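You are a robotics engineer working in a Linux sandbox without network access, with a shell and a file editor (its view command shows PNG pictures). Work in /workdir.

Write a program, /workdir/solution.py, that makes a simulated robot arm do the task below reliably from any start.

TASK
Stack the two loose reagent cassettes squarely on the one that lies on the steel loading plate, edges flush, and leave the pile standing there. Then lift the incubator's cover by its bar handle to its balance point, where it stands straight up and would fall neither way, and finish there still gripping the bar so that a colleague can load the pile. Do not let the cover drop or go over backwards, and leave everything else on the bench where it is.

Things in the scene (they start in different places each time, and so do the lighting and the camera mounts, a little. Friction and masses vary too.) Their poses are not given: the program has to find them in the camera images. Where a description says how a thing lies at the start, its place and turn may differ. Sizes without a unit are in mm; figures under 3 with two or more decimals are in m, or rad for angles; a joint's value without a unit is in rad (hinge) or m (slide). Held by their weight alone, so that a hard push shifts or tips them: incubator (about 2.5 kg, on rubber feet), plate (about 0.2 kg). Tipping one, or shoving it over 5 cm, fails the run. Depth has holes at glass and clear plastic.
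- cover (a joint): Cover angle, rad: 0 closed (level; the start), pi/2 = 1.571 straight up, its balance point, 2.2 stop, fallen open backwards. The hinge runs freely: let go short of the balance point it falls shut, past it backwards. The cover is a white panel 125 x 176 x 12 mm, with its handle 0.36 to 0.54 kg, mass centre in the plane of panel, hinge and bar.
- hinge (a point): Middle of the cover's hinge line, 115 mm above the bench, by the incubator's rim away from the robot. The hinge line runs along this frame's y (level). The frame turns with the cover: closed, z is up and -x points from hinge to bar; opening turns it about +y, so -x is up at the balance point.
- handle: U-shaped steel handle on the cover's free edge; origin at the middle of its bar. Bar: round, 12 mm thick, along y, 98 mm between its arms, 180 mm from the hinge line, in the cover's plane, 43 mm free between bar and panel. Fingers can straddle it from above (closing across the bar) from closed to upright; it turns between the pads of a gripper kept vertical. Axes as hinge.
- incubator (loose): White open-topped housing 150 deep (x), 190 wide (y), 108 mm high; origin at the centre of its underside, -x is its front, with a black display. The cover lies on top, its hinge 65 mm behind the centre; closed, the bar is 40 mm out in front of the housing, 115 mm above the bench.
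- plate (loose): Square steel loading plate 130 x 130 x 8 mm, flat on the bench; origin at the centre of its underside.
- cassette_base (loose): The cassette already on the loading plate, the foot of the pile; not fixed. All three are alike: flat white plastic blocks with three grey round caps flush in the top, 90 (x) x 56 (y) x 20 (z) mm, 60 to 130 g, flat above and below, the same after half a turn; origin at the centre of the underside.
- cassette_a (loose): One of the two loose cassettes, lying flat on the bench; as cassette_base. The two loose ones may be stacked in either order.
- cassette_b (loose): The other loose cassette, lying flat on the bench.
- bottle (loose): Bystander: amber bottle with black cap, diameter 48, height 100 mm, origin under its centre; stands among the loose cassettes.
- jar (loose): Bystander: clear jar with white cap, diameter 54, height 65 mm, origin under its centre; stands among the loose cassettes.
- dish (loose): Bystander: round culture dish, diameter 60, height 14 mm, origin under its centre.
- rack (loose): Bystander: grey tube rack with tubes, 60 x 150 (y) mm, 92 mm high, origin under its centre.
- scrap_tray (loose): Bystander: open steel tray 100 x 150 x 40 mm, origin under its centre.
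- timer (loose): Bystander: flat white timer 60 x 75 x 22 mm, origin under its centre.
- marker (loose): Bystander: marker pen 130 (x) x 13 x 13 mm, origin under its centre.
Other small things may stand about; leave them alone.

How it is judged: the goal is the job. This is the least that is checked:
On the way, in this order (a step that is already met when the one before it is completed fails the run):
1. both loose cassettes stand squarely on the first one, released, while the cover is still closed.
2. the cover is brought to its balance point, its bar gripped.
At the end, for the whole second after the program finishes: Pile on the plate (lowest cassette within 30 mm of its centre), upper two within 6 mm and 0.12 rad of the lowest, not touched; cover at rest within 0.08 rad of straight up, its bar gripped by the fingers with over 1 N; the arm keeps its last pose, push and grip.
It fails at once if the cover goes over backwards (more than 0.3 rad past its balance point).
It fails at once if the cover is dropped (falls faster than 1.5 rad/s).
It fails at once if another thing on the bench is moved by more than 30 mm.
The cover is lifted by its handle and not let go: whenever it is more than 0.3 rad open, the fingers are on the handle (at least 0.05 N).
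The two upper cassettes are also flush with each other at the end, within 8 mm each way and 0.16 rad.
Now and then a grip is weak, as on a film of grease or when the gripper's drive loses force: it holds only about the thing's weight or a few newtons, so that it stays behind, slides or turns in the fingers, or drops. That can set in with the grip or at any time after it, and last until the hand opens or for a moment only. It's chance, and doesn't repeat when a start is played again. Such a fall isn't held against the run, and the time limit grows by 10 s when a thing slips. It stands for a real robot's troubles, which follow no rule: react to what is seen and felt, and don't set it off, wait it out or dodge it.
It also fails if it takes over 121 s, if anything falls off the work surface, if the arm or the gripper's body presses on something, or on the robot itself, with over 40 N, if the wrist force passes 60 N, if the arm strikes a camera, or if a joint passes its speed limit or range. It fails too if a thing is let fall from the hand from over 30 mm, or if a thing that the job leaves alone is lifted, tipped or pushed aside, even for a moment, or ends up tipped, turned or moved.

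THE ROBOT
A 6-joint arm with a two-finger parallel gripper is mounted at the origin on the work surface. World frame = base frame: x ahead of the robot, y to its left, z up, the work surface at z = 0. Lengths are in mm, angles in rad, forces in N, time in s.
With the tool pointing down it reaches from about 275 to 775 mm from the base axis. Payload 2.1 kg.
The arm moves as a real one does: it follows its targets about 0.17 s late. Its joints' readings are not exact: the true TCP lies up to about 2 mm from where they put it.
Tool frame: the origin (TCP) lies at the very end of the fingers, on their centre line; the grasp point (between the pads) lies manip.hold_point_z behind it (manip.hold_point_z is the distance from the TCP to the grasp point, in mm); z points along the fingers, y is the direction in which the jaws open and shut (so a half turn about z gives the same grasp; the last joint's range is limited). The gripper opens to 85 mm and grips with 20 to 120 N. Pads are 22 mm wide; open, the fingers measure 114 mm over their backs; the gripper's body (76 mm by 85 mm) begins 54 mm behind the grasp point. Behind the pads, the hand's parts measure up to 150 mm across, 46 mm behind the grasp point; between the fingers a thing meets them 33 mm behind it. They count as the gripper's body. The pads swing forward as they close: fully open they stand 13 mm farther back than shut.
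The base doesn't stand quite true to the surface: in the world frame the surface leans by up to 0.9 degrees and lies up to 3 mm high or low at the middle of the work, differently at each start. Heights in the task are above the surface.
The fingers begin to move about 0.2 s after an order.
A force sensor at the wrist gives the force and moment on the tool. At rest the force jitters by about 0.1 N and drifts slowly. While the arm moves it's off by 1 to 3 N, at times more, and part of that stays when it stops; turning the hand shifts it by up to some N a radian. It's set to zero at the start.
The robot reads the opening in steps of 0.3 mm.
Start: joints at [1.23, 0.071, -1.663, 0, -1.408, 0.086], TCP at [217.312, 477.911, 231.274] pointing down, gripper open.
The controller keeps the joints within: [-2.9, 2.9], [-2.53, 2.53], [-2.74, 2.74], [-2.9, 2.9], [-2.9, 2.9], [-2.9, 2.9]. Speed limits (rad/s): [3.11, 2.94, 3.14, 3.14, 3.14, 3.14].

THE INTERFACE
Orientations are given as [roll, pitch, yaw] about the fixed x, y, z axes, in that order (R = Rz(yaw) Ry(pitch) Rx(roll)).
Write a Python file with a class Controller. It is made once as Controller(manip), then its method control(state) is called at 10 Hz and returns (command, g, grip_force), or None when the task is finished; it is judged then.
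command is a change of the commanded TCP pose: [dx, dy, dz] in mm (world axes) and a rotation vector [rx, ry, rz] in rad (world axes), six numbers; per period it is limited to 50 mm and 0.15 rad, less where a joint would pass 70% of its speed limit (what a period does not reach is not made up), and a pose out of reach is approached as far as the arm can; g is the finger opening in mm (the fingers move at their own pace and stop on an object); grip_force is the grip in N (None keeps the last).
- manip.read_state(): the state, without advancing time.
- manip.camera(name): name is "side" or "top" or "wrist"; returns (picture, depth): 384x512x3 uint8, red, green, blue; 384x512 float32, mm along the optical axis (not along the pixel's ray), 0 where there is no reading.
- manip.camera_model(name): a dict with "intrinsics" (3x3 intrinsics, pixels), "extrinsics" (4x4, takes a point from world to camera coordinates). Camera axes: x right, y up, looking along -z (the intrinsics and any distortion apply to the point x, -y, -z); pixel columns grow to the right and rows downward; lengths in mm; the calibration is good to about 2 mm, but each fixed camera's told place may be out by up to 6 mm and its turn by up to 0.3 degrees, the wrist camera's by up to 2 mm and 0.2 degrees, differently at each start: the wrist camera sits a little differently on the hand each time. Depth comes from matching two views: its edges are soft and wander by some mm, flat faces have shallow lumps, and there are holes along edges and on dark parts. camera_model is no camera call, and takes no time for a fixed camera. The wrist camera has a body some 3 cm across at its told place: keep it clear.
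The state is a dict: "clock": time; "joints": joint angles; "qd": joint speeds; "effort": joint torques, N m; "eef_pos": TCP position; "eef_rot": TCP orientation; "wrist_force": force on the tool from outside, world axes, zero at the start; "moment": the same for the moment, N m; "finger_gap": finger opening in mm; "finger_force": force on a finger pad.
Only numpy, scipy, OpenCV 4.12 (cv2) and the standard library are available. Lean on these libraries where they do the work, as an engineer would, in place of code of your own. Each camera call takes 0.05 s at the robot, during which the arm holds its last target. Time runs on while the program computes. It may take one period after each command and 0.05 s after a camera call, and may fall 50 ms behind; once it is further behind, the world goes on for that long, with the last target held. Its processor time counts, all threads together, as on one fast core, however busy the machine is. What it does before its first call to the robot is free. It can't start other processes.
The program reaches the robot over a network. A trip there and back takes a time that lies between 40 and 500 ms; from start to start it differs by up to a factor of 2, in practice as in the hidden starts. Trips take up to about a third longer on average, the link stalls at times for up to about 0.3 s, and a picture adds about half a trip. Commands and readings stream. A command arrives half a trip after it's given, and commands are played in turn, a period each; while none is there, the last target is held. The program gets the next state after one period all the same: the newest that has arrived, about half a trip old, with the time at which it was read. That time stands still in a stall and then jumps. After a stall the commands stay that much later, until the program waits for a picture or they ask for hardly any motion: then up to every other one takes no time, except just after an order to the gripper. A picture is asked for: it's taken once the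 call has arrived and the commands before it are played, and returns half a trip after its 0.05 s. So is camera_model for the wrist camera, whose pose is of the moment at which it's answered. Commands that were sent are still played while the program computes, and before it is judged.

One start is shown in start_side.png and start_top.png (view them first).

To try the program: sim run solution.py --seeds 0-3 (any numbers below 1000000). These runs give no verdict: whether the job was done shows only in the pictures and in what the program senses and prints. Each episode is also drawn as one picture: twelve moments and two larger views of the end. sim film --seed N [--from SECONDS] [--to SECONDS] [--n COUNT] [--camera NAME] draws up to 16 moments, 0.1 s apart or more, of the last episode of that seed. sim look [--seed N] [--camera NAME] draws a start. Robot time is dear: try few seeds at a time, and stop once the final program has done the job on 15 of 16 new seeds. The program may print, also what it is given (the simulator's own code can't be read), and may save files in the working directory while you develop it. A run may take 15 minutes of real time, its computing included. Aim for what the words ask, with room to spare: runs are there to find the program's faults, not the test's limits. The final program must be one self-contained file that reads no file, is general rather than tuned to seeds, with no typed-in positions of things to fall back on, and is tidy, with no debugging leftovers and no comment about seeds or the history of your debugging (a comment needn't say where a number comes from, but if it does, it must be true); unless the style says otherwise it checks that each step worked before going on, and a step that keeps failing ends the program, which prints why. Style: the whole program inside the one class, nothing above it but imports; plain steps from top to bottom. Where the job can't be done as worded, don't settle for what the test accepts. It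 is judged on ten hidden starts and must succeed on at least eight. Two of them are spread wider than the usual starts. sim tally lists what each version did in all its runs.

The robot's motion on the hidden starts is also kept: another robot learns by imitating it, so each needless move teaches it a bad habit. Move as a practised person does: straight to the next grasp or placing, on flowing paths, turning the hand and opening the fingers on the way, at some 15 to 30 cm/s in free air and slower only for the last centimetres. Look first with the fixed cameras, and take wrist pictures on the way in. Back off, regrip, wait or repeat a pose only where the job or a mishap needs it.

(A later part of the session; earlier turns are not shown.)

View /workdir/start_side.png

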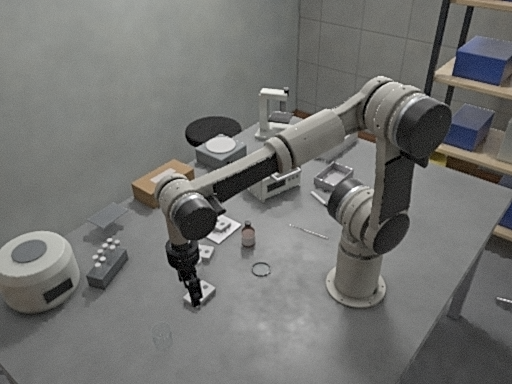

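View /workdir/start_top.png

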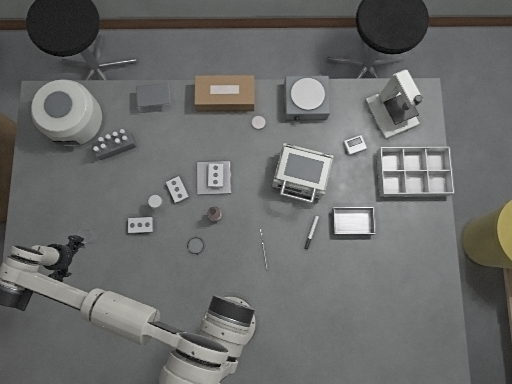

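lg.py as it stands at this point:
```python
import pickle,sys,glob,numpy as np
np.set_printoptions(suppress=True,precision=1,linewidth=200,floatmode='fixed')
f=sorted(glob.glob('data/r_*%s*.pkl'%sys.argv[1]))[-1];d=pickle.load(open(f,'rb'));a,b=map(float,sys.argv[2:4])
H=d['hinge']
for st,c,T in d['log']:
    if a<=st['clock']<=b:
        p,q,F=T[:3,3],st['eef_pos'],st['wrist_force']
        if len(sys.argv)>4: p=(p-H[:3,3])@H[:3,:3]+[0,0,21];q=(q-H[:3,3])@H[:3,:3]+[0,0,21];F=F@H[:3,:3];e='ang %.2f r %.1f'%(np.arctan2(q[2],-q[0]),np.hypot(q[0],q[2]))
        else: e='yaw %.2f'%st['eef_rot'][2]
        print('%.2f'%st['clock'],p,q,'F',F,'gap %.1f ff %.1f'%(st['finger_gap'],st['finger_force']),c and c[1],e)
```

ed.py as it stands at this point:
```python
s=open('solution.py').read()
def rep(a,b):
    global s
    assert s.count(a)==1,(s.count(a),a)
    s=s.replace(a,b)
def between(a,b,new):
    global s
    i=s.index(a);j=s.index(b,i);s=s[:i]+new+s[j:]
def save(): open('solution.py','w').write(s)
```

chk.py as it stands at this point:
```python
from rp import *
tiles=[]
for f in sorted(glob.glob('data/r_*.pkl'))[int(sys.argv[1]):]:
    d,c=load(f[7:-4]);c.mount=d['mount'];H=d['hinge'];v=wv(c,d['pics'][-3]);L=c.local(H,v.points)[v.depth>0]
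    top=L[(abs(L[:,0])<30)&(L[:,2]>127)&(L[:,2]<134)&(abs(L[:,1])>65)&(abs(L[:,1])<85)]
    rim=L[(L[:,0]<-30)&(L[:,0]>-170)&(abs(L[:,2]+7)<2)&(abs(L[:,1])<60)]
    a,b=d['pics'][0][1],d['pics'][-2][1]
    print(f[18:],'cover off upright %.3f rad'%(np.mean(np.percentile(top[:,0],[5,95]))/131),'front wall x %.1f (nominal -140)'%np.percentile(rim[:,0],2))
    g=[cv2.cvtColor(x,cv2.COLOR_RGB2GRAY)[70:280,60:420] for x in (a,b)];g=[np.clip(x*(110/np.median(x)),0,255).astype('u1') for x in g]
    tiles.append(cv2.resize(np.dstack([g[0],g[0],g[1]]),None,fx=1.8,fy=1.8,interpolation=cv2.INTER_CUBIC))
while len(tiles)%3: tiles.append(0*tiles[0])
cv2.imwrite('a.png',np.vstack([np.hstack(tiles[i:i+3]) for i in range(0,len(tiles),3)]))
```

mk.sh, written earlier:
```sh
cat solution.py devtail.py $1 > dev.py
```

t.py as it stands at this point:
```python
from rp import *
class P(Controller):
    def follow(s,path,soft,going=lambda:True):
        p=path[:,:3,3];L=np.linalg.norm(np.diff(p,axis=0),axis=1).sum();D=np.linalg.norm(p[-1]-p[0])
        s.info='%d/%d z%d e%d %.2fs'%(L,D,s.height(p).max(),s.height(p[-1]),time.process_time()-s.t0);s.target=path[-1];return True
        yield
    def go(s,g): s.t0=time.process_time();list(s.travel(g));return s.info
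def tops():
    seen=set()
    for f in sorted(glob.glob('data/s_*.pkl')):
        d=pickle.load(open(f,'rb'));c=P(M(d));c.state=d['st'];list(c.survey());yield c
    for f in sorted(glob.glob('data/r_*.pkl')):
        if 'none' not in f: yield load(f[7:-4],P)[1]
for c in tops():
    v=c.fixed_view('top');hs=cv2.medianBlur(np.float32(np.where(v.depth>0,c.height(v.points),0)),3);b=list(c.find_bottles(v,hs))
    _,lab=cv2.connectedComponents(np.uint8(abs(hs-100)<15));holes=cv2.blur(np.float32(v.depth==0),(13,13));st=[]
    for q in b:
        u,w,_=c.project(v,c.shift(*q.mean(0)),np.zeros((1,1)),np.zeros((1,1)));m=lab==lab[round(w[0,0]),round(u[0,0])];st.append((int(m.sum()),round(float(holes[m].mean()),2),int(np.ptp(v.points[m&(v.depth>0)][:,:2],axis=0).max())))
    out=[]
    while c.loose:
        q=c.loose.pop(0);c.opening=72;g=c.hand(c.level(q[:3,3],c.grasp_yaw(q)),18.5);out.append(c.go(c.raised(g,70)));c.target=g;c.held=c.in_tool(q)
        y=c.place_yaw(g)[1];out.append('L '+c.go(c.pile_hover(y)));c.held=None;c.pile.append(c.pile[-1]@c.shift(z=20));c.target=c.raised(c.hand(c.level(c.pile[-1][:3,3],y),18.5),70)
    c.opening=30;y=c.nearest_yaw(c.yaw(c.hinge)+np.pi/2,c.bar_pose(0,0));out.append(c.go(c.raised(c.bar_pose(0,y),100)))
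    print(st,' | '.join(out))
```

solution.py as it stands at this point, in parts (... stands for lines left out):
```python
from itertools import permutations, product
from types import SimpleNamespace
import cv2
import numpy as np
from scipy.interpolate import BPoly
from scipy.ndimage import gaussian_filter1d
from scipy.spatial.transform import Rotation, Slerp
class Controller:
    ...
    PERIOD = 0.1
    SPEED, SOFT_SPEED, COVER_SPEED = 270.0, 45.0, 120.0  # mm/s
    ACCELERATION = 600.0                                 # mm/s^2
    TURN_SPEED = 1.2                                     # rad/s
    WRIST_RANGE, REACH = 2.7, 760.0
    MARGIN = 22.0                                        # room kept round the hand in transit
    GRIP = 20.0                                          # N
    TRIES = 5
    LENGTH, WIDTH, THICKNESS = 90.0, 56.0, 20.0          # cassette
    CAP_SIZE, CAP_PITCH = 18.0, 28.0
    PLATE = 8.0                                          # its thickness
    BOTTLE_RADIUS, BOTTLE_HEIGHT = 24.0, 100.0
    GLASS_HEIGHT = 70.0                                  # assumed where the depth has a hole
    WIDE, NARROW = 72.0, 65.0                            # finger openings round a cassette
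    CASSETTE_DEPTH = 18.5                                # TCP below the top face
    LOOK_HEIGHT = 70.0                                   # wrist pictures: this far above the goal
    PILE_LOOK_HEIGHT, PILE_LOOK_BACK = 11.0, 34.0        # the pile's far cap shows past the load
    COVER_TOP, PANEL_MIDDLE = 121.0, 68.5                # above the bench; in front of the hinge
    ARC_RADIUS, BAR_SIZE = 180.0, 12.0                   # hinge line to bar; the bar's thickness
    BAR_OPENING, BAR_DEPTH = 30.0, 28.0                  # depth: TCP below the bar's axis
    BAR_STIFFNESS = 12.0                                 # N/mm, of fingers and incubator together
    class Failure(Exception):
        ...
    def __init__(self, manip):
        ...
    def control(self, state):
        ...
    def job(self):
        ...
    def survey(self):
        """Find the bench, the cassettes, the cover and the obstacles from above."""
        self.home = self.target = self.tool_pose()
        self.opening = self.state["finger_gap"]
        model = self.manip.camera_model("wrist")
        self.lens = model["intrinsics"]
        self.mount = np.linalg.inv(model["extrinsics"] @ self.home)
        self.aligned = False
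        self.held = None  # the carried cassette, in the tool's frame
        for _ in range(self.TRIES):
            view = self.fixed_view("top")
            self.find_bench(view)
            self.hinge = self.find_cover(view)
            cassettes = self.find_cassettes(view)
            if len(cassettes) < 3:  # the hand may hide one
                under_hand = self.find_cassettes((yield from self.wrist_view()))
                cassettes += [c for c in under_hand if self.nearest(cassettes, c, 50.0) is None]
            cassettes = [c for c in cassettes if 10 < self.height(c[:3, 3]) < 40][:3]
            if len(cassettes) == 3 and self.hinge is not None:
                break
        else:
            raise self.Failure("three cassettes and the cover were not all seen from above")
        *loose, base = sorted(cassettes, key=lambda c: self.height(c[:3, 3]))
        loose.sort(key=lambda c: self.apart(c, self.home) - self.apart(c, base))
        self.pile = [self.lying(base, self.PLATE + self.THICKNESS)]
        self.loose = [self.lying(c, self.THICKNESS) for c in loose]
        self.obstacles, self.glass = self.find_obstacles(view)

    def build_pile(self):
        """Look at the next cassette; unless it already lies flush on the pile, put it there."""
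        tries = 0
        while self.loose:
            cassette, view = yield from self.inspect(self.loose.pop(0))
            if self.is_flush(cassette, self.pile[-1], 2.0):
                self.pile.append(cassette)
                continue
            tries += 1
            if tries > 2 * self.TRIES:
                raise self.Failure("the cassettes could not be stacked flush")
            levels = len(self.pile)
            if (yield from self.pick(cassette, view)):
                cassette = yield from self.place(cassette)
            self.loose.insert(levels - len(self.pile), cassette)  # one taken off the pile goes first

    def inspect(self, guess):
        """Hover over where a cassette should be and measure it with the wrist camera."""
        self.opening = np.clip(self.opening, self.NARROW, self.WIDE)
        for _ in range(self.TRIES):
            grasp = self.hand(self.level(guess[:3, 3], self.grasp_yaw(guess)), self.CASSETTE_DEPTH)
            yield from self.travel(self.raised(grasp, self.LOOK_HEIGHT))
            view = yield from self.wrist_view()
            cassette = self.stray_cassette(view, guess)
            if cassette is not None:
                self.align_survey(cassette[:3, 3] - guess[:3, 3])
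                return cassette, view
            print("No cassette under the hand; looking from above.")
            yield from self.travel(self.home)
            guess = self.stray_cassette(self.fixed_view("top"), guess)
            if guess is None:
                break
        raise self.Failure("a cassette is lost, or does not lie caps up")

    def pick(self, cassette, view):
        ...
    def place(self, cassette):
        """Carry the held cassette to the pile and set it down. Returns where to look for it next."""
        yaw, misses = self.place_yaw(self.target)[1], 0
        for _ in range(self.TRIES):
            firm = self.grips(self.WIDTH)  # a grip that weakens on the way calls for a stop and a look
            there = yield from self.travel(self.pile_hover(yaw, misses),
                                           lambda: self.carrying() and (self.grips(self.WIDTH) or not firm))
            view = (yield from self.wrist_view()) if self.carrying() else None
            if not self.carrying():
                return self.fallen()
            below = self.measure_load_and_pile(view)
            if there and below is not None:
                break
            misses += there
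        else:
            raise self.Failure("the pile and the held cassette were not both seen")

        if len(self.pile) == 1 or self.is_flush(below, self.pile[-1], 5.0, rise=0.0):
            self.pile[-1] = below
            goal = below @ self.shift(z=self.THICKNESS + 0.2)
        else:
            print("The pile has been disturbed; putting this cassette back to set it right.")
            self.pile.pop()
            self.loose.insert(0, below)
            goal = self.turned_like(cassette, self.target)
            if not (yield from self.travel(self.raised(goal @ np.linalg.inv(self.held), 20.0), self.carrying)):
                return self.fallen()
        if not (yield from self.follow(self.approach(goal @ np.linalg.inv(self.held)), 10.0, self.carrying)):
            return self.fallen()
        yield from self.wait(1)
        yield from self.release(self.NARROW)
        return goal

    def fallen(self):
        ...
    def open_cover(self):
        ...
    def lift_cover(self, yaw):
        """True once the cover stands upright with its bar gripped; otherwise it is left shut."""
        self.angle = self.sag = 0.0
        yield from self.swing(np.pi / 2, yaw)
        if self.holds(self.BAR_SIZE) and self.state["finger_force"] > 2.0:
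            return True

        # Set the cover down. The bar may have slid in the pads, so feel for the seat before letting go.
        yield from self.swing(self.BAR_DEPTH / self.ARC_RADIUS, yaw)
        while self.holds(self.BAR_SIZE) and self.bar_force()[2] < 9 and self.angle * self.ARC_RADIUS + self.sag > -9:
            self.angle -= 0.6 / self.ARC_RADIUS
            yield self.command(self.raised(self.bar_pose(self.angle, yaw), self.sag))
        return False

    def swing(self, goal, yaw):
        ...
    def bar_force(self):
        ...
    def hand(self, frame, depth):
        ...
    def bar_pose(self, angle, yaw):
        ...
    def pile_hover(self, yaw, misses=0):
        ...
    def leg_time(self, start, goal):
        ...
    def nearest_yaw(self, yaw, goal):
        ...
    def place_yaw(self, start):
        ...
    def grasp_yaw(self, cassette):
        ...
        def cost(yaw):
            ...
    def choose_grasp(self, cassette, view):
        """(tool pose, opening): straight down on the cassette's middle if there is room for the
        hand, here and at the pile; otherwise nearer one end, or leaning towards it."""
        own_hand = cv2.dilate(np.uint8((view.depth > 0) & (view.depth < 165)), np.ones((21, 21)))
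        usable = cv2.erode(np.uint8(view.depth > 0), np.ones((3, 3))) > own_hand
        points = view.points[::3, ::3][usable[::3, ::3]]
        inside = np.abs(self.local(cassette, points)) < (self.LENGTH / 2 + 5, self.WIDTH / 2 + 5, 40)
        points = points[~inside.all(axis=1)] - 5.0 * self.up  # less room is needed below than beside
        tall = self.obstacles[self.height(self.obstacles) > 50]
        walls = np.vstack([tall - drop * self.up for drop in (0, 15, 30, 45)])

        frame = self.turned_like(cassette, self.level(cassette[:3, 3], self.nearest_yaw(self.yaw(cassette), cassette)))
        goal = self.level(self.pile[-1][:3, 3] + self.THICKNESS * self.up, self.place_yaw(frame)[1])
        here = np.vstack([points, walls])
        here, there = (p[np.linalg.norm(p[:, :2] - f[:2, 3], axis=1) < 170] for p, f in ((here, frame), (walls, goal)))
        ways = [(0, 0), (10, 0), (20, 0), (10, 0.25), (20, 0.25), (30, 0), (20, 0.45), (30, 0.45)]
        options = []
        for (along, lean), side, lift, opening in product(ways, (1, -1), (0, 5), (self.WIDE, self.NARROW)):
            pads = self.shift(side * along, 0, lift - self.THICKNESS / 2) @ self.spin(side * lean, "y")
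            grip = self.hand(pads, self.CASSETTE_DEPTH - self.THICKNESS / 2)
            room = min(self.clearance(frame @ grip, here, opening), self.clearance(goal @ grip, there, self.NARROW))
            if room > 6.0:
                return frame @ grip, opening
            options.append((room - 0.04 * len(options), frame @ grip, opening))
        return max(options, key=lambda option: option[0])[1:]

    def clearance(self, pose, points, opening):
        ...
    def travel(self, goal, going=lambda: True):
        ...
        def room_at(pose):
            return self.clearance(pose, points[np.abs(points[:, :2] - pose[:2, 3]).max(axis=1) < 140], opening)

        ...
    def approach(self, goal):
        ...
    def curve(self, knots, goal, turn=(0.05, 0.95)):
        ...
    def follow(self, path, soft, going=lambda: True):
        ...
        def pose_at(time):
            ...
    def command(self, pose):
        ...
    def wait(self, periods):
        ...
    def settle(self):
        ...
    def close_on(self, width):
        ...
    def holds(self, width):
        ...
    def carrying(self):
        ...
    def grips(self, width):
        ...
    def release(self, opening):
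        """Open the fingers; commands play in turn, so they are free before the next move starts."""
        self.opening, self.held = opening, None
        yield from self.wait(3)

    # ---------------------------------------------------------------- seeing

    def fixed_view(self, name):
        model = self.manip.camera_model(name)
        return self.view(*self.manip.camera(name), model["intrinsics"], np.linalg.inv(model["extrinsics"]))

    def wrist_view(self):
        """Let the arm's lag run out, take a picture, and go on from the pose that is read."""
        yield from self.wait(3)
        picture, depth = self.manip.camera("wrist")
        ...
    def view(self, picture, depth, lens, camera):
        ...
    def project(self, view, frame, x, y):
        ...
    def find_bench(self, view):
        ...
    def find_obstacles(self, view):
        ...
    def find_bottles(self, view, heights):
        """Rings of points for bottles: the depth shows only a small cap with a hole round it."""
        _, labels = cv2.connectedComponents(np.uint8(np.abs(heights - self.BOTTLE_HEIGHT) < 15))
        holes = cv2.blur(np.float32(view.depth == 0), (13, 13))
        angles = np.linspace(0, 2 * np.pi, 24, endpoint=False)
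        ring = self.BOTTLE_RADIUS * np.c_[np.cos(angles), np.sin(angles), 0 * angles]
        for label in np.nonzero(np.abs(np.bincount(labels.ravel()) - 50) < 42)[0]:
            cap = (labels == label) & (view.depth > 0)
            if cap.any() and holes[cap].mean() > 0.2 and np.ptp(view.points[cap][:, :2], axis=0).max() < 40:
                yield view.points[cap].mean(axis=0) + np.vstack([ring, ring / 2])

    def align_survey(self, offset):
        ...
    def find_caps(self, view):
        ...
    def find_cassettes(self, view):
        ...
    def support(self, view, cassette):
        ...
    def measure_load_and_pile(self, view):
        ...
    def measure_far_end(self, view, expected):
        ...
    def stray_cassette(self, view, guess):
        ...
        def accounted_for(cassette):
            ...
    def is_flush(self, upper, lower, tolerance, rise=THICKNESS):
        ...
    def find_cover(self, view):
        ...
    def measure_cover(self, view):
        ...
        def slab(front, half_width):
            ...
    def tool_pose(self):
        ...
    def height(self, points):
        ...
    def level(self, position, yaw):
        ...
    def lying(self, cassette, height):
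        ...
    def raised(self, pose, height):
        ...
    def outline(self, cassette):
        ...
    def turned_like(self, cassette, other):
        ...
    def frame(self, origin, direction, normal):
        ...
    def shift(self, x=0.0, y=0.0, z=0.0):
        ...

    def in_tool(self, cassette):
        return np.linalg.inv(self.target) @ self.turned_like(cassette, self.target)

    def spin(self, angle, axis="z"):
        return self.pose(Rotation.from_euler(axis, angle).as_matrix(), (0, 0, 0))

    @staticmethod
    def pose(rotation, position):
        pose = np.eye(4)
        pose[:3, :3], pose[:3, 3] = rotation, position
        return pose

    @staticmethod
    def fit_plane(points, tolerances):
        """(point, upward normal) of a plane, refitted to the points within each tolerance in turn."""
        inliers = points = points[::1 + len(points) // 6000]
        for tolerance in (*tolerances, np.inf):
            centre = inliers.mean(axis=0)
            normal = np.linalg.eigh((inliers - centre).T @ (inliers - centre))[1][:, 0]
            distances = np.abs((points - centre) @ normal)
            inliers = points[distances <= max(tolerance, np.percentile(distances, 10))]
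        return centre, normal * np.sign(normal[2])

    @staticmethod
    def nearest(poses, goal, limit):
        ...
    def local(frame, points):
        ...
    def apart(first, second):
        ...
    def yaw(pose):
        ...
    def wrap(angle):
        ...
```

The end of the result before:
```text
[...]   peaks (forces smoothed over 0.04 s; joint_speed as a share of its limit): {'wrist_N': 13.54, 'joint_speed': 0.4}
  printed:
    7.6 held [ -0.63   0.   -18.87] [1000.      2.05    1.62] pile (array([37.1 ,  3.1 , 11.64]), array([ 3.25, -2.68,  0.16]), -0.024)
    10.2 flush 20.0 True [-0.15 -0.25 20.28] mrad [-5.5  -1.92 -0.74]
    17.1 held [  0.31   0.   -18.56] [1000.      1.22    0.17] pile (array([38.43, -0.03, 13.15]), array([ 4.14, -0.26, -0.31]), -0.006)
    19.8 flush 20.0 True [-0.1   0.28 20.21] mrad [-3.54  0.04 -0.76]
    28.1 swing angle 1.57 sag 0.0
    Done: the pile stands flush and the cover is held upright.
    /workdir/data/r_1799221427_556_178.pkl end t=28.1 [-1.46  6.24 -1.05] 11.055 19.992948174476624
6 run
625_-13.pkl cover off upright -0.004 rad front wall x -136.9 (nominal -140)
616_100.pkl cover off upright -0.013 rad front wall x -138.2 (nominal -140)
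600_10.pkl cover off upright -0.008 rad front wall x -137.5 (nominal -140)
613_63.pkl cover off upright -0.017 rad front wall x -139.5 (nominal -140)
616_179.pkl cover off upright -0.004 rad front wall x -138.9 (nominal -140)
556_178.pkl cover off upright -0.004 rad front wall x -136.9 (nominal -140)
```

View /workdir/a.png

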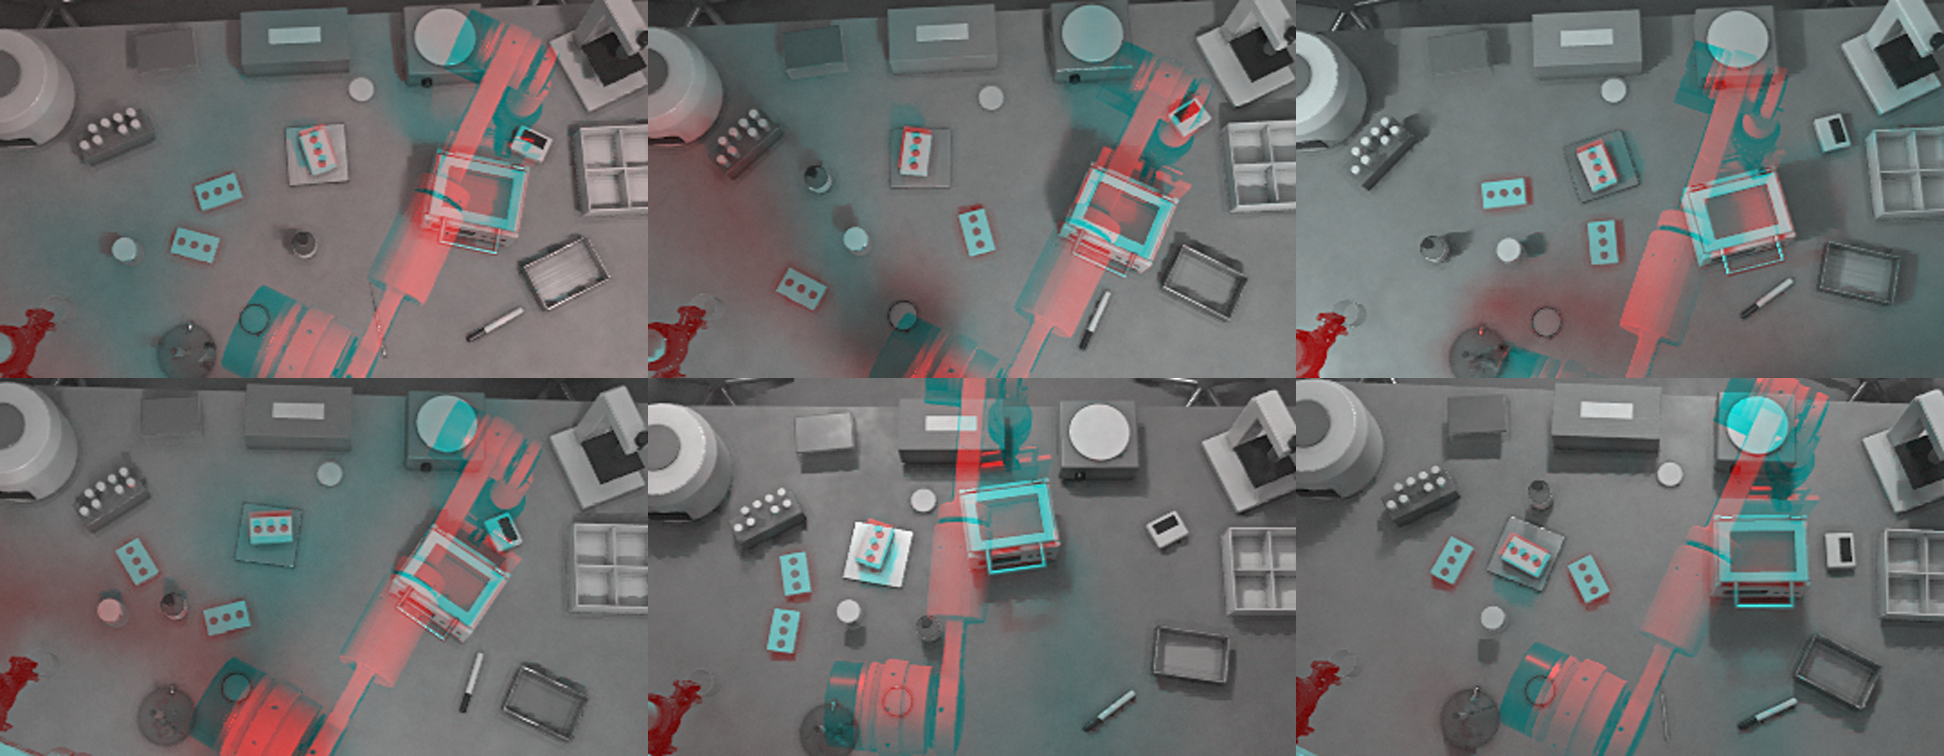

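```bash
cd /workdir; sed -i 's/\[0,0,21\]/[0,0,28]/g' lg.py; python3 lg.py 616_179 23.8 30 h;  python3 lg.py 613_63 25.2 30 h
```

```text
23.89 [-180.0    0.0    0.0] [-180.1   -0.5    0.7] F [-0.1 -0.1  0.2] gap 24.1 ff 0.0 0.0 ang 0.00 r 180.1
23.93 [-180.0    0.0    0.0] [-180.0   -0.5    0.6] F [-0.2 -0.1  0.6] gap 18.1 ff 0.0 0.0 ang 0.00 r 180.0
24.09 [-180.0    0.0    3.1] [-179.7   -0.4    0.5] F [-0.8 -0.1  3.1] gap 11.1 ff 22.6 0.0 ang 0.00 r 179.7
24.18 [-179.8    0.0    9.3] [-179.7   -0.4    0.5] F [-0.8 -0.2  3.7] gap 11.1 ff 22.7 0.0 ang 0.00 r 179.7
24.28 [-179.1    0.0   18.6] [-179.7   -0.4    0.5] F [-0.7 -0.1  5.2] gap 11.1 ff 22.8 0.0 ang 0.00 r 179.7
24.38 [-177.5    0.0   30.9] [-179.7   -0.4    0.5] F [-0.9 -0.4  5.9] gap 11.1 ff 22.9 0.0 ang 0.00 r 179.7
24.48 [-175.1    0.0   43.0] [-179.7   -0.4    0.5] F [-0.8 -0.3  6.1] gap 11.1 ff 22.9 0.0 ang 0.00 r 179.7
24.59 [-172.0    0.0   55.0] [-179.8   -0.4    0.5] F [ 3.2 -1.1  4.2] gap 11.1 ff 22.8 0.0 ang 0.00 r 179.8
24.68 [-168.0   -0.0   66.7] [-180.0   -0.3    1.6] F [ 7.5 -2.4 -2.7] gap 11.1 ff 22.4 0.0 ang 0.01 r 180.0
24.79 [-163.4    0.0   78.1] [-180.1   -0.2    6.5] F [ 7.7 -2.7 -3.9] gap 11.1 ff 22.3 0.0 ang 0.04 r 180.2
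24.89 [-158.0    0.0   89.3] [-179.7   -0.1   14.0] F [ 5.9 -2.9 -4.4] gap 11.1 ff 22.3 0.0 ang 0.08 r 180.3
24.98 [-151.9    0.0  100.0] [-178.7   -0.1   23.6] F [ 5.1 -2.5 -5.6] gap 11.1 ff 22.4 0.0 ang 0.13 r 180.2
25.09 [-145.1    0.0  110.2] [-176.4   -0.0   36.4] F [ 4.5 -1.7 -4.6] gap 11.1 ff 22.5 0.0 ang 0.20 r 180.1
25.19 [-137.7    0.0  119.9] [-173.4   -0.0   48.4] F [ 5.0  0.3 -3.7] gap 11.1 ff 22.6 0.0 ang 0.27 r 180.0
25.28 [-129.6   -0.0  128.6] [-169.8    0.0   59.3] F [ 6.9 -0.8 -6.1] gap 11.1 ff 22.8 0.0 ang 0.34 r 179.9
25.39 [-121.0   -0.0  136.8] [-165.1    0.1   72.2] F [ 5.8 -0.0 -6.4] gap 11.1 ff 22.8 0.0 ang 0.41 r 180.2
25.49 [-111.9   -0.0  144.6] [-160.0    0.2   83.7] F [ 6.4 -0.0 -6.5] gap 11.1 ff 22.7 0.0 ang 0.48 r 180.6
25.57 [-102.2   -0.0  151.8] [-155.2    0.2   92.7] F [ 5.7 -1.0 -7.8] gap 11.1 ff 22.6 0.0 ang 0.54 r 180.8
25.68 [-92.1  -0.0 158.3] [-148.3    0.2  103.9] F [ 6.0 -0.7 -7.7] gap 11.1 ff 22.3 0.0 ang 0.61 r 181.1
25.77 [-81.6  -0.0 164.2] [-141.9    0.2  112.9] F [ 5.2 -0.8 -8.1] gap 11.1 ff 22.1 0.0 ang 0.67 r 181.3
25.88 [-70.8  -0.0 169.3] [-134.4    0.3  122.0] F [ 3.6  1.4 -7.0] gap 11.1 ff 21.9 0.0 ang 0.74 r 181.5
25.98 [-59.6  -0.0 173.8] [-125.7    0.3  131.2] F [ 1.7 -0.2 -5.9] gap 11.1 ff 21.9 0.0 ang 0.81 r 181.7
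26.04 [-48.1  -0.0 177.5] [-120.7    0.3  136.0] F [ 2.9 -0.2 -4.9] gap 11.1 ff 22.0 0.0 ang 0.85 r 181.8
26.18 [-36.5  -0.0 180.5] [-108.5    0.3  146.3] F [ 1.0  1.2 -3.6] gap 11.1 ff 21.9 0.0 ang 0.93 r 182.2
26.27 [-24.7  -0.0 182.6] [-99.6   0.3 152.8] F [-0.9  1.6 -1.9] gap 11.1 ff 21.9 0.0 ang 0.99 r 182.4
26.38 [-14.9  -0.0 183.7] [-88.6   0.3 159.8] F [-3.9 -0.2  0.3] gap 11.1 ff 21.8 0.0 ang 1.06 r 182.7
26.47 [ -8.5  -0.0 184.1] [-78.8   0.3 165.2] F [-2.3  0.6 -0.2] gap 11.1 ff 21.7 0.0 ang 1.13 r 183.0
26.56 [ -4.3  -0.0 184.3] [-68.8   0.3 169.9] F [-3.5  1.3  2.4] gap 11.1 ff 21.7 0.0 ang 1.19 r 183.3
26.69 [ -1.6  -0.0 184.3] [-53.6   0.3 175.8] F [-5.2  0.7  4.4] gap 11.1 ff 21.6 0.0 ang 1.27 r 183.7
26.78 [  0.0  -0.0 184.4] [-42.9   0.3 179.0] F [-2.6  2.0  5.7] gap 11.1 ff 21.8 0.0 ang 1.34 r 184.0
26.87 [  0.0  -0.0 184.4] [-33.1   0.3 180.9] F [-1.5  1.5  3.2] gap 11.1 ff 21.5 0.0 ang 1.39 r 183.9
26.99 [  0.0  -0.0 184.4] [-20.1   0.3 182.3] F [-2.3  1.1  3.8] gap 11.1 ff 21.8 0.0 ang 1.46 r 183.4
27.08 [  0.0  -0.0 184.4] [-12.9   0.3 182.7] F [-1.5  0.0  3.6] gap 11.1 ff 21.8 0.0 ang 1.50 r 183.2
27.13 [  0.0  -0.0 184.4] [-10.0   0.3 182.8] F [-2.1  1.0  2.6] gap 11.1 ff 21.7 0.0 ang 1.52 r 183.1
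27.29 [  0.0  -0.0 184.4] [ -3.7   0.2 183.2] F [-0.9  1.1 -2.1] gap 11.1 ff 21.3 0.0 ang 1.55 r 183.2
27.39 [  0.0  -0.0 184.4] [ -1.6   0.2 183.3] F [-0.5  1.0 -4.7] gap 11.1 ff 21.1 None ang 1.56 r 183.3
25.28 [-179.1    0.0   18.6] [-179.3   -0.3    0.1] F [ 2.8 -0.3  2.9] gap 11.1 ff 22.8 0.0 ang 0.00 r 179.3
25.38 [-177.5   -0.0   30.9] [-179.4   -0.3    0.1] F [ 3.5 -0.4  4.3] gap 11.1 ff 22.9 0.0 ang 0.00 r 179.4
25.38 [-175.1   -0.0   43.0] [-179.4   -0.3    0.1] F [ 3.5 -0.4  4.3] gap 11.1 ff 22.9 0.0 ang 0.00 r 179.4
25.58 [-172.0    0.0   55.0] [-179.4   -0.3    0.1] F [ 5.0 -0.2  5.3] gap 11.1 ff 23.0 0.0 ang 0.00 r 179.4
25.71 [-168.1   -0.0   66.6] [-179.5   -0.3    0.4] F [10.3  0.1 -2.4] gap 11.1 ff 22.6 0.0 ang 0.00 r 179.5
25.81 [-163.7   -0.0   77.4] [-179.5   -0.3    1.4] F [11.0  0.4 -2.7] gap 11.1 ff 22.6 0.0 ang 0.01 r 179.5
25.91 [-158.3   -0.0   88.5] [-180.0   -0.4    3.9] F [ 9.7  1.1 -3.6] gap 11.1 ff 22.6 0.0 ang 0.02 r 180.1
25.96 [-152.2   -0.0   99.2] [-180.1   -0.4    6.5] F [ 9.4  0.4 -2.8] gap 11.1 ff 22.5 0.0 ang 0.04 r 180.2
26.07 [-145.5    0.0  109.5] [-179.7   -0.3   16.1] F [ 8.4 -3.0 -5.5] gap 11.1 ff 22.5 0.0 ang 0.09 r 180.4
26.19 [-138.1    0.0  119.5] [-178.0   -0.2   29.1] F [ 5.9 -3.8 -5.2] gap 11.1 ff 22.6 0.0 ang 0.16 r 180.4
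26.30 [-130.1    0.0  128.7] [-175.3   -0.1   42.0] F [ 6.5 -2.3 -4.5] gap 11.1 ff 22.7 0.0 ang 0.24 r 180.3
26.35 [-121.6   -0.0  137.2] [-173.7   -0.1   47.9] F [ 6.9 -2.3 -5.3] gap 11.1 ff 22.8 0.0 ang 0.27 r 180.2
26.51 [-112.4   -0.0  144.7] [-167.6    0.1   66.2] F [ 7.6 -0.9 -6.8] gap 11.1 ff 22.9 0.0 ang 0.38 r 180.2
26.58 [-102.8   -0.0  151.7] [-164.1    0.1   74.8] F [ 7.7  1.2 -7.8] gap 11.1 ff 23.0 0.0 ang 0.43 r 180.4
26.70 [-93.9  -0.0 157.4] [-158.0    0.2   87.7] F [ 8.8  0.9 -9.0] gap 11.1 ff 23.2 0.0 ang 0.51 r 180.7
26.78 [-83.6  -0.0 163.2] [-153.1    0.3   96.4] F [ 6.7  0.7 -8.9] gap 11.1 ff 23.1 0.0 ang 0.56 r 180.9
26.88 [-72.8  -0.0 168.5] [-146.5    0.3  106.6] F [ 4.6  1.4 -7.8] gap 11.1 ff 22.9 0.0 ang 0.63 r 181.2
27.00 [-63.1  -0.0 172.4] [-138.0    0.4  117.9] F [  6.1   1.0 -11.5] gap 11.1 ff 22.6 0.0 ang 0.71 r 181.5
27.06 [-52.5  -0.0 176.0] [-133.4    0.5  123.3] F [  6.2   1.0 -10.0] gap 11.1 ff 22.6 0.0 ang 0.75 r 181.6
27.21 [-40.9  -0.0 179.0] [-120.8    0.6  135.8] F [ 3.6  2.1 -9.7] gap 11.1 ff 22.2 0.0 ang 0.84 r 181.7
27.31 [-29.1  -0.0 181.2] [-111.7    0.6  143.2] F [ 3.4  2.4 -8.8] gap 11.1 ff 22.2 0.0 ang 0.91 r 181.6
27.38 [-17.8  -0.0 182.3] [-104.8    0.7  148.1] F [  1.6   1.8 -10.8] gap 11.1 ff 22.0 0.0 ang 0.95 r 181.4
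27.51 [-10.4  -0.0 182.7] [-93.3   0.8 155.8] F [ 1.9  1.0 -6.4] gap 11.1 ff 22.0 0.0 ang 1.03 r 181.6
27.58 [ -5.5  -0.0 183.0] [-85.7   0.9 160.3] F [ 0.4  2.1 -6.1] gap 11.1 ff 22.2 0.0 ang 1.08 r 181.8
27.69 [ -2.4  -0.0 183.0] [-74.6   1.0 166.0] F [-0.9  2.2 -1.8] gap 11.1 ff 22.1 0.0 ang 1.15 r 182.0
27.81 [ -0.4  -0.0 183.1] [-62.7   1.1 171.2] F [-2.5  3.9  0.0] gap 11.1 ff 22.2 0.0 ang 1.22 r 182.3
27.91 [  0.0  -0.0 183.1] [-51.8   1.1 175.1] F [-3.1  4.4  2.6] gap 11.1 ff 22.1 0.0 ang 1.28 r 182.6
27.98 [  0.0  -0.0 183.1] [-44.1   1.2 177.3] F [-3.5  4.8  4.6] gap 11.1 ff 22.3 0.0 ang 1.33 r 182.7
28.05 [  0.0  -0.0 183.1] [-35.3   1.2 179.2] F [-3.4  4.5  5.9] gap 11.1 ff 22.4 0.0 ang 1.38 r 182.6
28.20 [  0.0  -0.0 183.1] [-19.3   1.3 181.0] F [-3.7  4.5  7.5] gap 11.1 ff 22.5 0.0 ang 1.46 r 182.0
28.31 [  0.0  -0.0 183.1] [-11.5   1.4 181.3] F [-2.7  4.4  6.9] gap 11.1 ff 22.7 0.0 ang 1.51 r 181.7
28.39 [  0.0  -0.0 183.1] [ -7.5   1.4 181.4] F [-2.5  4.2  6.9] gap 11.1 ff 22.7 0.0 ang 1.53 r 181.6
28.48 [  0.0  -0.0 183.1] [ -4.4   1.4 181.4] F [-2.1  5.1  4.9] gap 11.1 ff 22.6 0.0 ang 1.55 r 181.5
28.59 [  0.0  -0.0 183.1] [ -2.2   1.5 181.4] F [-1.5  4.7  4.5] gap 11.1 ff 22.6 0.0 ang 1.56 r 181.4
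28.70 [  0.0  -0.0 183.1] [ -1.6   1.5 181.4] F [-1.6  5.0  3.2] gap 11.1 ff 22.5 None ang 1.56 r 181.4
```

```bash
cd /workdir; python3 - <<'E'
from ed import *
rep("""self.state["finger_force"] > 2.0:
            return True
""","""self.state["finger_force"] > 2.0:
            # Come to rest where the bar is, so that no strain stays on the incubator.
            give = (self.state["wrist_force"] - self.force_zero) / self.BAR_STIFFNESS
            yield self.command(self.pose(self.target[:3, :3], self.state["eef_pos"] + give))
            return True
""")
rep("                self.pile.append(cassette)\n","                self.pile.append(self.turned_like(cassette, self.target))\n")
rep("""        if len(self.pile) == 1 or self.is_flush(below, self.pile[-1], 5.0, rise=0.0):
""","""        # Seen from its other end, the pile seems shifted by twice the camera mount's error.
        tolerance = 4.0 if below[:3, 0] @ self.pile[-1][:3, 0] > 0 else 7.0
        if len(self.pile) == 1 or self.is_flush(below, self.pile[-1], tolerance, rise=0.0):
""")
rep("""        for label in np.nonzero(np.abs(np.bincount(labels.ravel()) - 50) < 42)[0]:
""","""        sizes = np.bincount(labels.ravel())
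        for label in np.nonzero((sizes > 8) & (sizes < 90))[0]:
""")
rep("""    def fixed_view(self, name):
        model = self.manip.camera_model(name)
        return self.view(*self.manip.camera(name), model""","""    def top_view(self):
        model = self.manip.camera_model("top")
        return self.view(*self.manip.camera("top"), model""")
import ed
ed.s=ed.s.replace('self.fixed_view("top")','self.top_view()')
rep("""        here = np.vstack([points, walls])
        here, there = (p[np.linalg.norm(p[:, :2] - f[:2, 3], axis=1) < 170] for p, f in ((here, frame), (walls, goal)))
        ways = [(0, 0)""","""        here, there = self.around(frame, np.vstack([points, walls])), self.around(goal, walls)
        ways = [(0, 0)""")
rep("self.clearance(pose, points[np.abs(points[:, :2] - pose[:2, 3]).max(axis=1) < 140], opening)","self.clearance(pose, self.around(pose, points), opening)")
rep('''    @staticmethod
    def apart(''','''    @staticmethod
    def around(pose, points):
        """The points near enough to matter to a hand at this pose."""
        return points[np.abs(points[:, :2] - pose[:2, 3]).max(axis=1) < 160]

    @staticmethod
    def apart(''')
save()
E
sed -i "s/c.fixed_view('top')/c.top_view()/g" rp.py chk.py; python3 -m pyflakes solution.py 2>/dev/null; sh mk.sh; sim run dev.py --seeds 300-307 | grep -v drawn; python3 chk.py 6
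```

View /workdir/a.png

```text
seed 300: ran (27.3 s, 0.42 s of it while the program computed)
  peaks (forces smoothed over 0.04 s; joint_speed as a share of its limit): {'wrist_N': 13.98, 'joint_speed': 0.38}
  printed:
    6.5 held [  0.02   0.   -18.77] [999.99   4.02  -0.19] pile (array([33.55, -0.63, 12.71]), array([-0.6 ,  0.51, -0.15]), -0.012)
    9.1 flush 20.0 True [-0.15 -0.25 20.25] mrad [ 0.27  3.14 -0.75]
    14.9 held [  0.17   0.   -18.36] [1000.      0.87    1.15] pile (array([34.35,  0.03, 13.6 ]), array([ 0.29, -0.14, -0.44]), -0.009)
    17.4 flush 20.0 True [-0.19 -0.1  20.44] mrad [-1.72  0.48  1.54]
    24.7 swing angle 1.57 sag 1.8
    Done: the pile stands flush and the cover is held upright.
    /workdir/data/r_1799221511_604_147.pkl end t=24.8 [-2.08  4.63 -1.93] 11.055 19.858573079109192
seed 301: ran (30.05 s, 0.43 s of it while the program computed)
  peaks (forces smoothed over 0.04 s; joint_speed as a share of its limit): {'wrist_N': 13.4, 'joint_speed': 0.47}
  printed:
    7.9 held [  0.71   0.   -19.59] [1000.     -0.16   -1.7 ] pile (array([32.42, -0.25, 12.93]), array([-1.22,  0.29, -0.27]), -0.018)
    10.4 flush 20.0 True [-0.29 -0.14 20.67] mrad [3.92 2.27 3.47]
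    16.8 held [  0.68   0.   -18.54] [1000.      0.04   -0.73] pile (array([34.66,  1.32, 13.49]), array([ 0.36, -0.72, -0.51]), -0.003)
    19.5 flush 20.0 True [-0.2  -0.05 20.59] mrad [-0.97  0.66  0.13]
    27.0 swing angle 1.57 sag 0.3
    Done: the pile stands flush and the cover is held upright.
    /workdir/data/r_1799221516_557_66.pkl end t=27.1 [-0.71  2.35 -0.43] 11.055 20.133538842201233
seed 302: ran (29.65 s, 0.57 s of it while the program computed)
  peaks (forces smoothed over 0.04 s; joint_speed as a share of its limit): {'wrist_N': 13.63, 'joint_speed': 0.32}
  printed:
    7.7 held [ -0.54   0.   -19.58] [1000.      1.43    0.39] pile (array([32.53, -0.39, 13.42]), array([-1.12,  0.51, -1.12]), -0.045)
    10.4 flush 20.0 True [-0.55 -0.   21.03] mrad [-6.28  5.39 -1.06]
    16.5 held [ -0.25   0.   -18.23] [1000.      1.76    0.95] pile (array([34.99,  0.37, 12.9 ]), array([ 0.62, -0.12, -0.63]), -0.015)
    19.2 flush 20.0 True [-0.38  0.03 20.46] mrad [ 1.36 -0.76 -1.01]
    26.5 swing angle 1.57 sag 0.9
    Done: the pile stands flush and the cover is held upright.
    /workdir/data/r_1799221512_589_79.pkl end t=26.6 [-1.94  1.53  1.31] 11.055 20.63841551542282
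seed 303: ran (30.21 s, 0.43 s of it while the program computed)
  peaks (forces smoothed over 0.04 s; joint_speed as a share of its limit): {'wrist_N': 13.26, 'joint_speed': 0.49}
  printed:
    grasp [-10.   -0.  -18.5] 65.0 lean 0.00
    8.3 held [-10.79   0.   -18.92] [999.95  10.16   0.26] pile (array([25.54, -1.98, 11.7 ]), array([1.84, 2.03, 0.74]), 0.03)
    10.9 flush 20.0 True [-0.57 -0.56 19.62] mrad [-0.86  0.89 -5.35]
    16.9 held [  0.17   0.   -18.23] [1000.      2.06    1.49] pile (array([34.19,  1.83, 12.55]), array([ 0.17, -0.64, -0.06]), -0.0)
    19.6 flush 20.0 True [-0.25 -0.62 20.22] mrad [ 0.68 -0.18 -1.7 ]
    27.1 swing angle 1.57 sag -0.2
    Done: the pile stands flush and the cover is held upright.
    /workdir/data/r_1799221516_620_-3.pkl end t=27.2 [-0.88  2.7   9.64] 11.055 21.934952437877655
seed 304: ran (29.36 s, 0.66 s of it while the program computed)
  peaks (forces smoothed over 0.04 s; joint_speed as a share of its limit): {'wrist_N': 14.37, 'joint_speed': 0.46}
  printed:
    7.4 held [ -0.2    0.   -19.39] [1000.     -0.65    1.62] pile (array([34.44,  3.86, 11.68]), array([ 0.76, -4.15,  0.39]), -0.042)
    10.1 flush 20.0 True [-0.5   0.01 20.67] mrad [-6.66  0.9  -1.27]
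    16.6 held [  0.23   0.   -18.75] [999.99   3.32   0.49] pile (array([34.88,  1.09, 14.06]), array([ 0.47, -0.74, -1.08]), -0.0)
    19.2 flush 20.0 True [-0.28 -0.15 21.05] mrad [1.45 0.86 2.43]
    26.5 swing angle 1.57 sag 0.8
    Done: the pile stands flush and the cover is held upright.
    /workdir/data/r_1799221547_634_193.pkl end t=26.6 [-0.31  6.38 -1.27] 11.055 20.449812412261963
seed 305: ran (33.03 s, 0.47 s of it while the program computed)
  peaks (forces smoothed over 0.04 s; joint_speed as a share of its limit): {'wrist_N': 14.23, 'joint_speed': 0.45}
  printed:
    7.8 held [  0.07   0.   -19.4 ] [1000.      0.85    0.79] pile (array([34.82,  0.72, 10.95]), array([ 0.84, -0.86,  0.79]), -0.0)
    10.6 flush 20.0 True [-0.58 -0.2  20.71] mrad [-3.21  6.47 -1.47]
    18.3 held [  0.25   0.   -19.11] [1000.      1.71    0.23] pile (array([35.06, -0.38, 13.14]), array([ 0.82, -0.02, -0.72]), -0.018)
    21.1 flush 20.0 True [-0.31  0.3  20.7 ] mrad [ 1.37 -1.16 -0.54]
    29.6 swing angle 1.57 sag 1.1
    Done: the pile stands flush and the cover is held upright.
    /workdir/data/r_1799221552_571_201.pkl end t=29.6 [-1.13  2.32  3.52] 11.055 20.4471954703331
seed 306: ran (30.1 s, 0.6 s of it while the program computed)
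  peaks (forces smoothed over 0.04 s; joint_speed as a share of its limit): {'wrist_N': 13.19, 'joint_speed': 0.48}
  printed:
    7.3 held [ -0.67   0.   -19.83] [999.98   6.2    0.74] pile (array([35.91,  1.39, 12.02]), array([ 1.57, -1.4 , -0.05]), -0.018)
    10.0 flush 20.0 True [-0.57 -0.66 20.79] mrad [ 0.58  1.27 -0.6 ]
    16.0 held [ -0.15   0.   -18.33] [1000.     -0.1     1.88] pile (array([34.48,  0.05, 13.54]), array([ 0.22, -0.06, -0.69]), -0.009)
    18.7 flush 20.0 True [-0.26 -0.42 20.55] mrad [-0.14 -0.01  1.27]
    27.1 swing angle 1.57 sag -0.2
    Done: the pile stands flush and the cover is held upright.
    /workdir/data/r_1799221552_686_201.pkl end t=27.2 [-2.9   4.62 -5.31] 11.055 19.63599979877472
seed 307: ran (30.36 s, 0.53 s of it while the program computed)
  peaks (forces smoothed over 0.04 s; joint_speed as a share of its limit): {'wrist_N': 13.43, 'joint_speed': 0.5}
  printed:
    7.9 held [  0.44   0.   -18.97] [999.99  -3.19  -0.48] pile (array([33.81, -1.57, 11.49]), array([0.24, 1.25, 1.4 ]), -0.018)
    10.5 flush 20.0 True [-0.48 -0.39 20.68] mrad [-2.82  5.14 -1.25]
    17.6 held [ -0.72   0.   -18.95] [999.99  -4.53  -0.69] pile (array([33.92,  1.38, 13.26]), array([ 0.32, -0.79, -0.39]), 0.003)
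    20.3 flush 20.0 True [-0.6  -0.13 20.15] mrad [ 1.11 -0.79 -0.14]
    27.5 swing angle 1.57 sag -3.5
    Done: the pile stands flush and the cover is held upright.
    /workdir/data/r_1799221554_539_-43.pkl end t=27.6 [-1.79  1.19  8.11] 11.055 22.93910175561905
8 run
604_147.pkl cover off upright -0.014 rad front wall x -140.1 (nominal -140)
589_79.pkl cover off upright -0.014 rad front wall x -139.7 (nominal -140)
557_66.pkl cover off upright -0.014 rad front wall x -139.4 (nominal -140)
620_-3.pkl cover off upright -0.024 rad front wall x -139.4 (nominal -140)
634_193.pkl cover off upright -0.009 rad front wall x -139.1 (nominal -140)
571_201.pkl cover off upright -0.009 rad front wall x -138.6 (nominal -140)
686_201.pkl cover off upright -0.017 rad front wall x -138.5 (nominal -140)
539_-43.pkl cover off upright -0.025 rad front wall x -139.9 (nominal -140)
```

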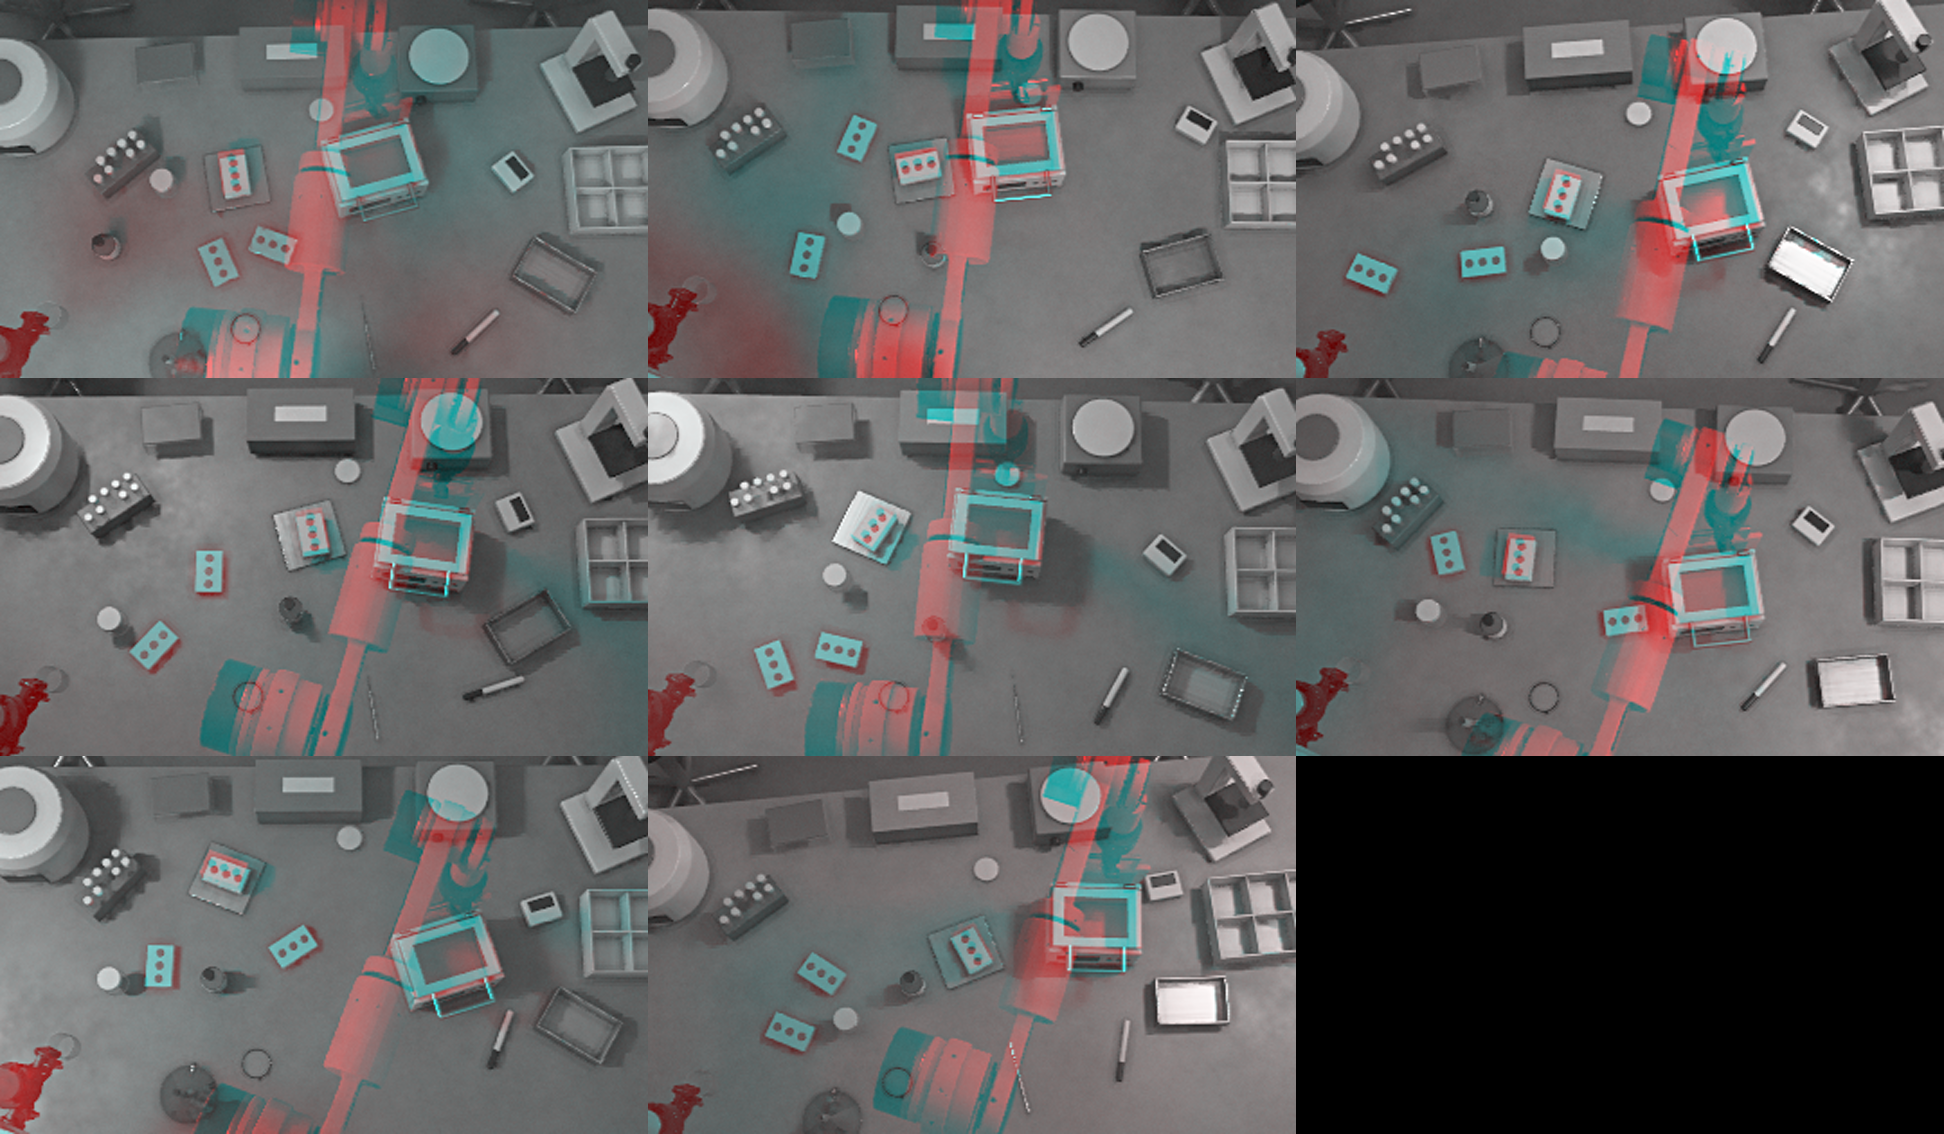

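```bash
cd /workdir; python3 - <<'E'
from ed import *
between("            # Come to rest where the bar is","            return True\n\n        # Set","""            # Give way to the bar in the cover's plane, so that little strain stays on the incubator.
            _, y, z = (self.state["eef_pos"] - self.target[:3, 3]) @ self.hinge[:3, :3] \\
                + self.bar_force() / self.BAR_STIFFNESS
            yield self.command(self.shift(*self.hinge[:3, :3] @ (0, y, z)) @ self.target)
""")
rep("""            _, y, z = (self.state["eef_pos"] - self.target[:3, 3]) @ self.hinge[:3, :3] \\
                + self.bar_force() / self.BAR_STIFFNESS
""","""            yielded = (self.state["eef_pos"] - self.target[:3, 3]) @ self.hinge[:3, :3]
            _, y, z = yielded + self.bar_force() / self.BAR_STIFFNESS
""")
save()
E
sim run solution.py --seeds 400-407
```

```text
seed 400: ran (28.73 s, 0.33 s of it while the program computed)
  peaks (forces smoothed over 0.04 s; joint_speed as a share of its limit): {'wrist_N': 13.92, 'joint_speed': 0.45}
  printed:
    Done: the pile stands flush and the cover is held upright.
seed 401: ran (30.21 s, 0.38 s of it while the program computed)
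  peaks (forces smoothed over 0.04 s; joint_speed as a share of its limit): {'wrist_N': 14.92, 'joint_speed': 0.34}
  printed:
    Done: the pile stands flush and the cover is held upright.
seed 402: ran (28.8 s, 0.54 s of it while the program computed)
  peaks (forces smoothed over 0.04 s; joint_speed as a share of its limit): {'wrist_N': 14.71, 'joint_speed': 0.42}
  printed:
    Done: the pile stands flush and the cover is held upright.
seed 403: ran (28.89 s, 0.47 s of it while the program computed)
  peaks (forces smoothed over 0.04 s; joint_speed as a share of its limit): {'wrist_N': 12.92, 'joint_speed': 0.51}
  printed:
    Done: the pile stands flush and the cover is held upright.
seed 404: ran (30.26 s, 0.57 s of it while the program computed)
  peaks (forces smoothed over 0.04 s; joint_speed as a share of its limit): {'wrist_N': 13.04, 'joint_speed': 0.42}
  printed:
    Done: the pile stands flush and the cover is held upright.
seed 405: ran (29.57 s, 0.38 s of it while the program computed)
  peaks (forces smoothed over 0.04 s; joint_speed as a share of its limit): {'wrist_N': 13.23, 'joint_speed': 0.3}
  printed:
    Done: the pile stands flush and the cover is held upright.
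seed 406: ran (27.3 s, 0.52 s of it while the program computed)
  peaks (forces smoothed over 0.04 s; joint_speed as a share of its limit): {'wrist_N': 16.13, 'joint_speed': 0.49}
  printed:
    Done: the pile stands flush and the cover is held upright.
seed 407: ran (32.59 s, 0.44 s of it while the program computed)
  peaks (forces smoothed over 0.04 s; joint_speed as a share of its limit): {'wrist_N': 15.99, 'joint_speed': 0.35}
  printed:
    The cassette slipped from the fingers; fetching it.
    Done: the pile stands flush and the cover is held upright.
seed 400 drawn, picture: /workdir/pics/film_51_400.png
seed 401 drawn, picture: /workdir/pics/film_51_401.png
seed 402 drawn, picture: /workdir/pics/film_51_402.png
seed 403 drawn, picture: /workdir/pics/film_51_403.png
seed 404 drawn, picture: /workdir/pics/film_51_404.png
seed 405 drawn, picture: /workdir/pics/film_51_405.png
seed 406 drawn, picture: /workdir/pics/film_51_406.png
seed 407 drawn, picture: /workdir/pics/film_51_407.png
8 run
```

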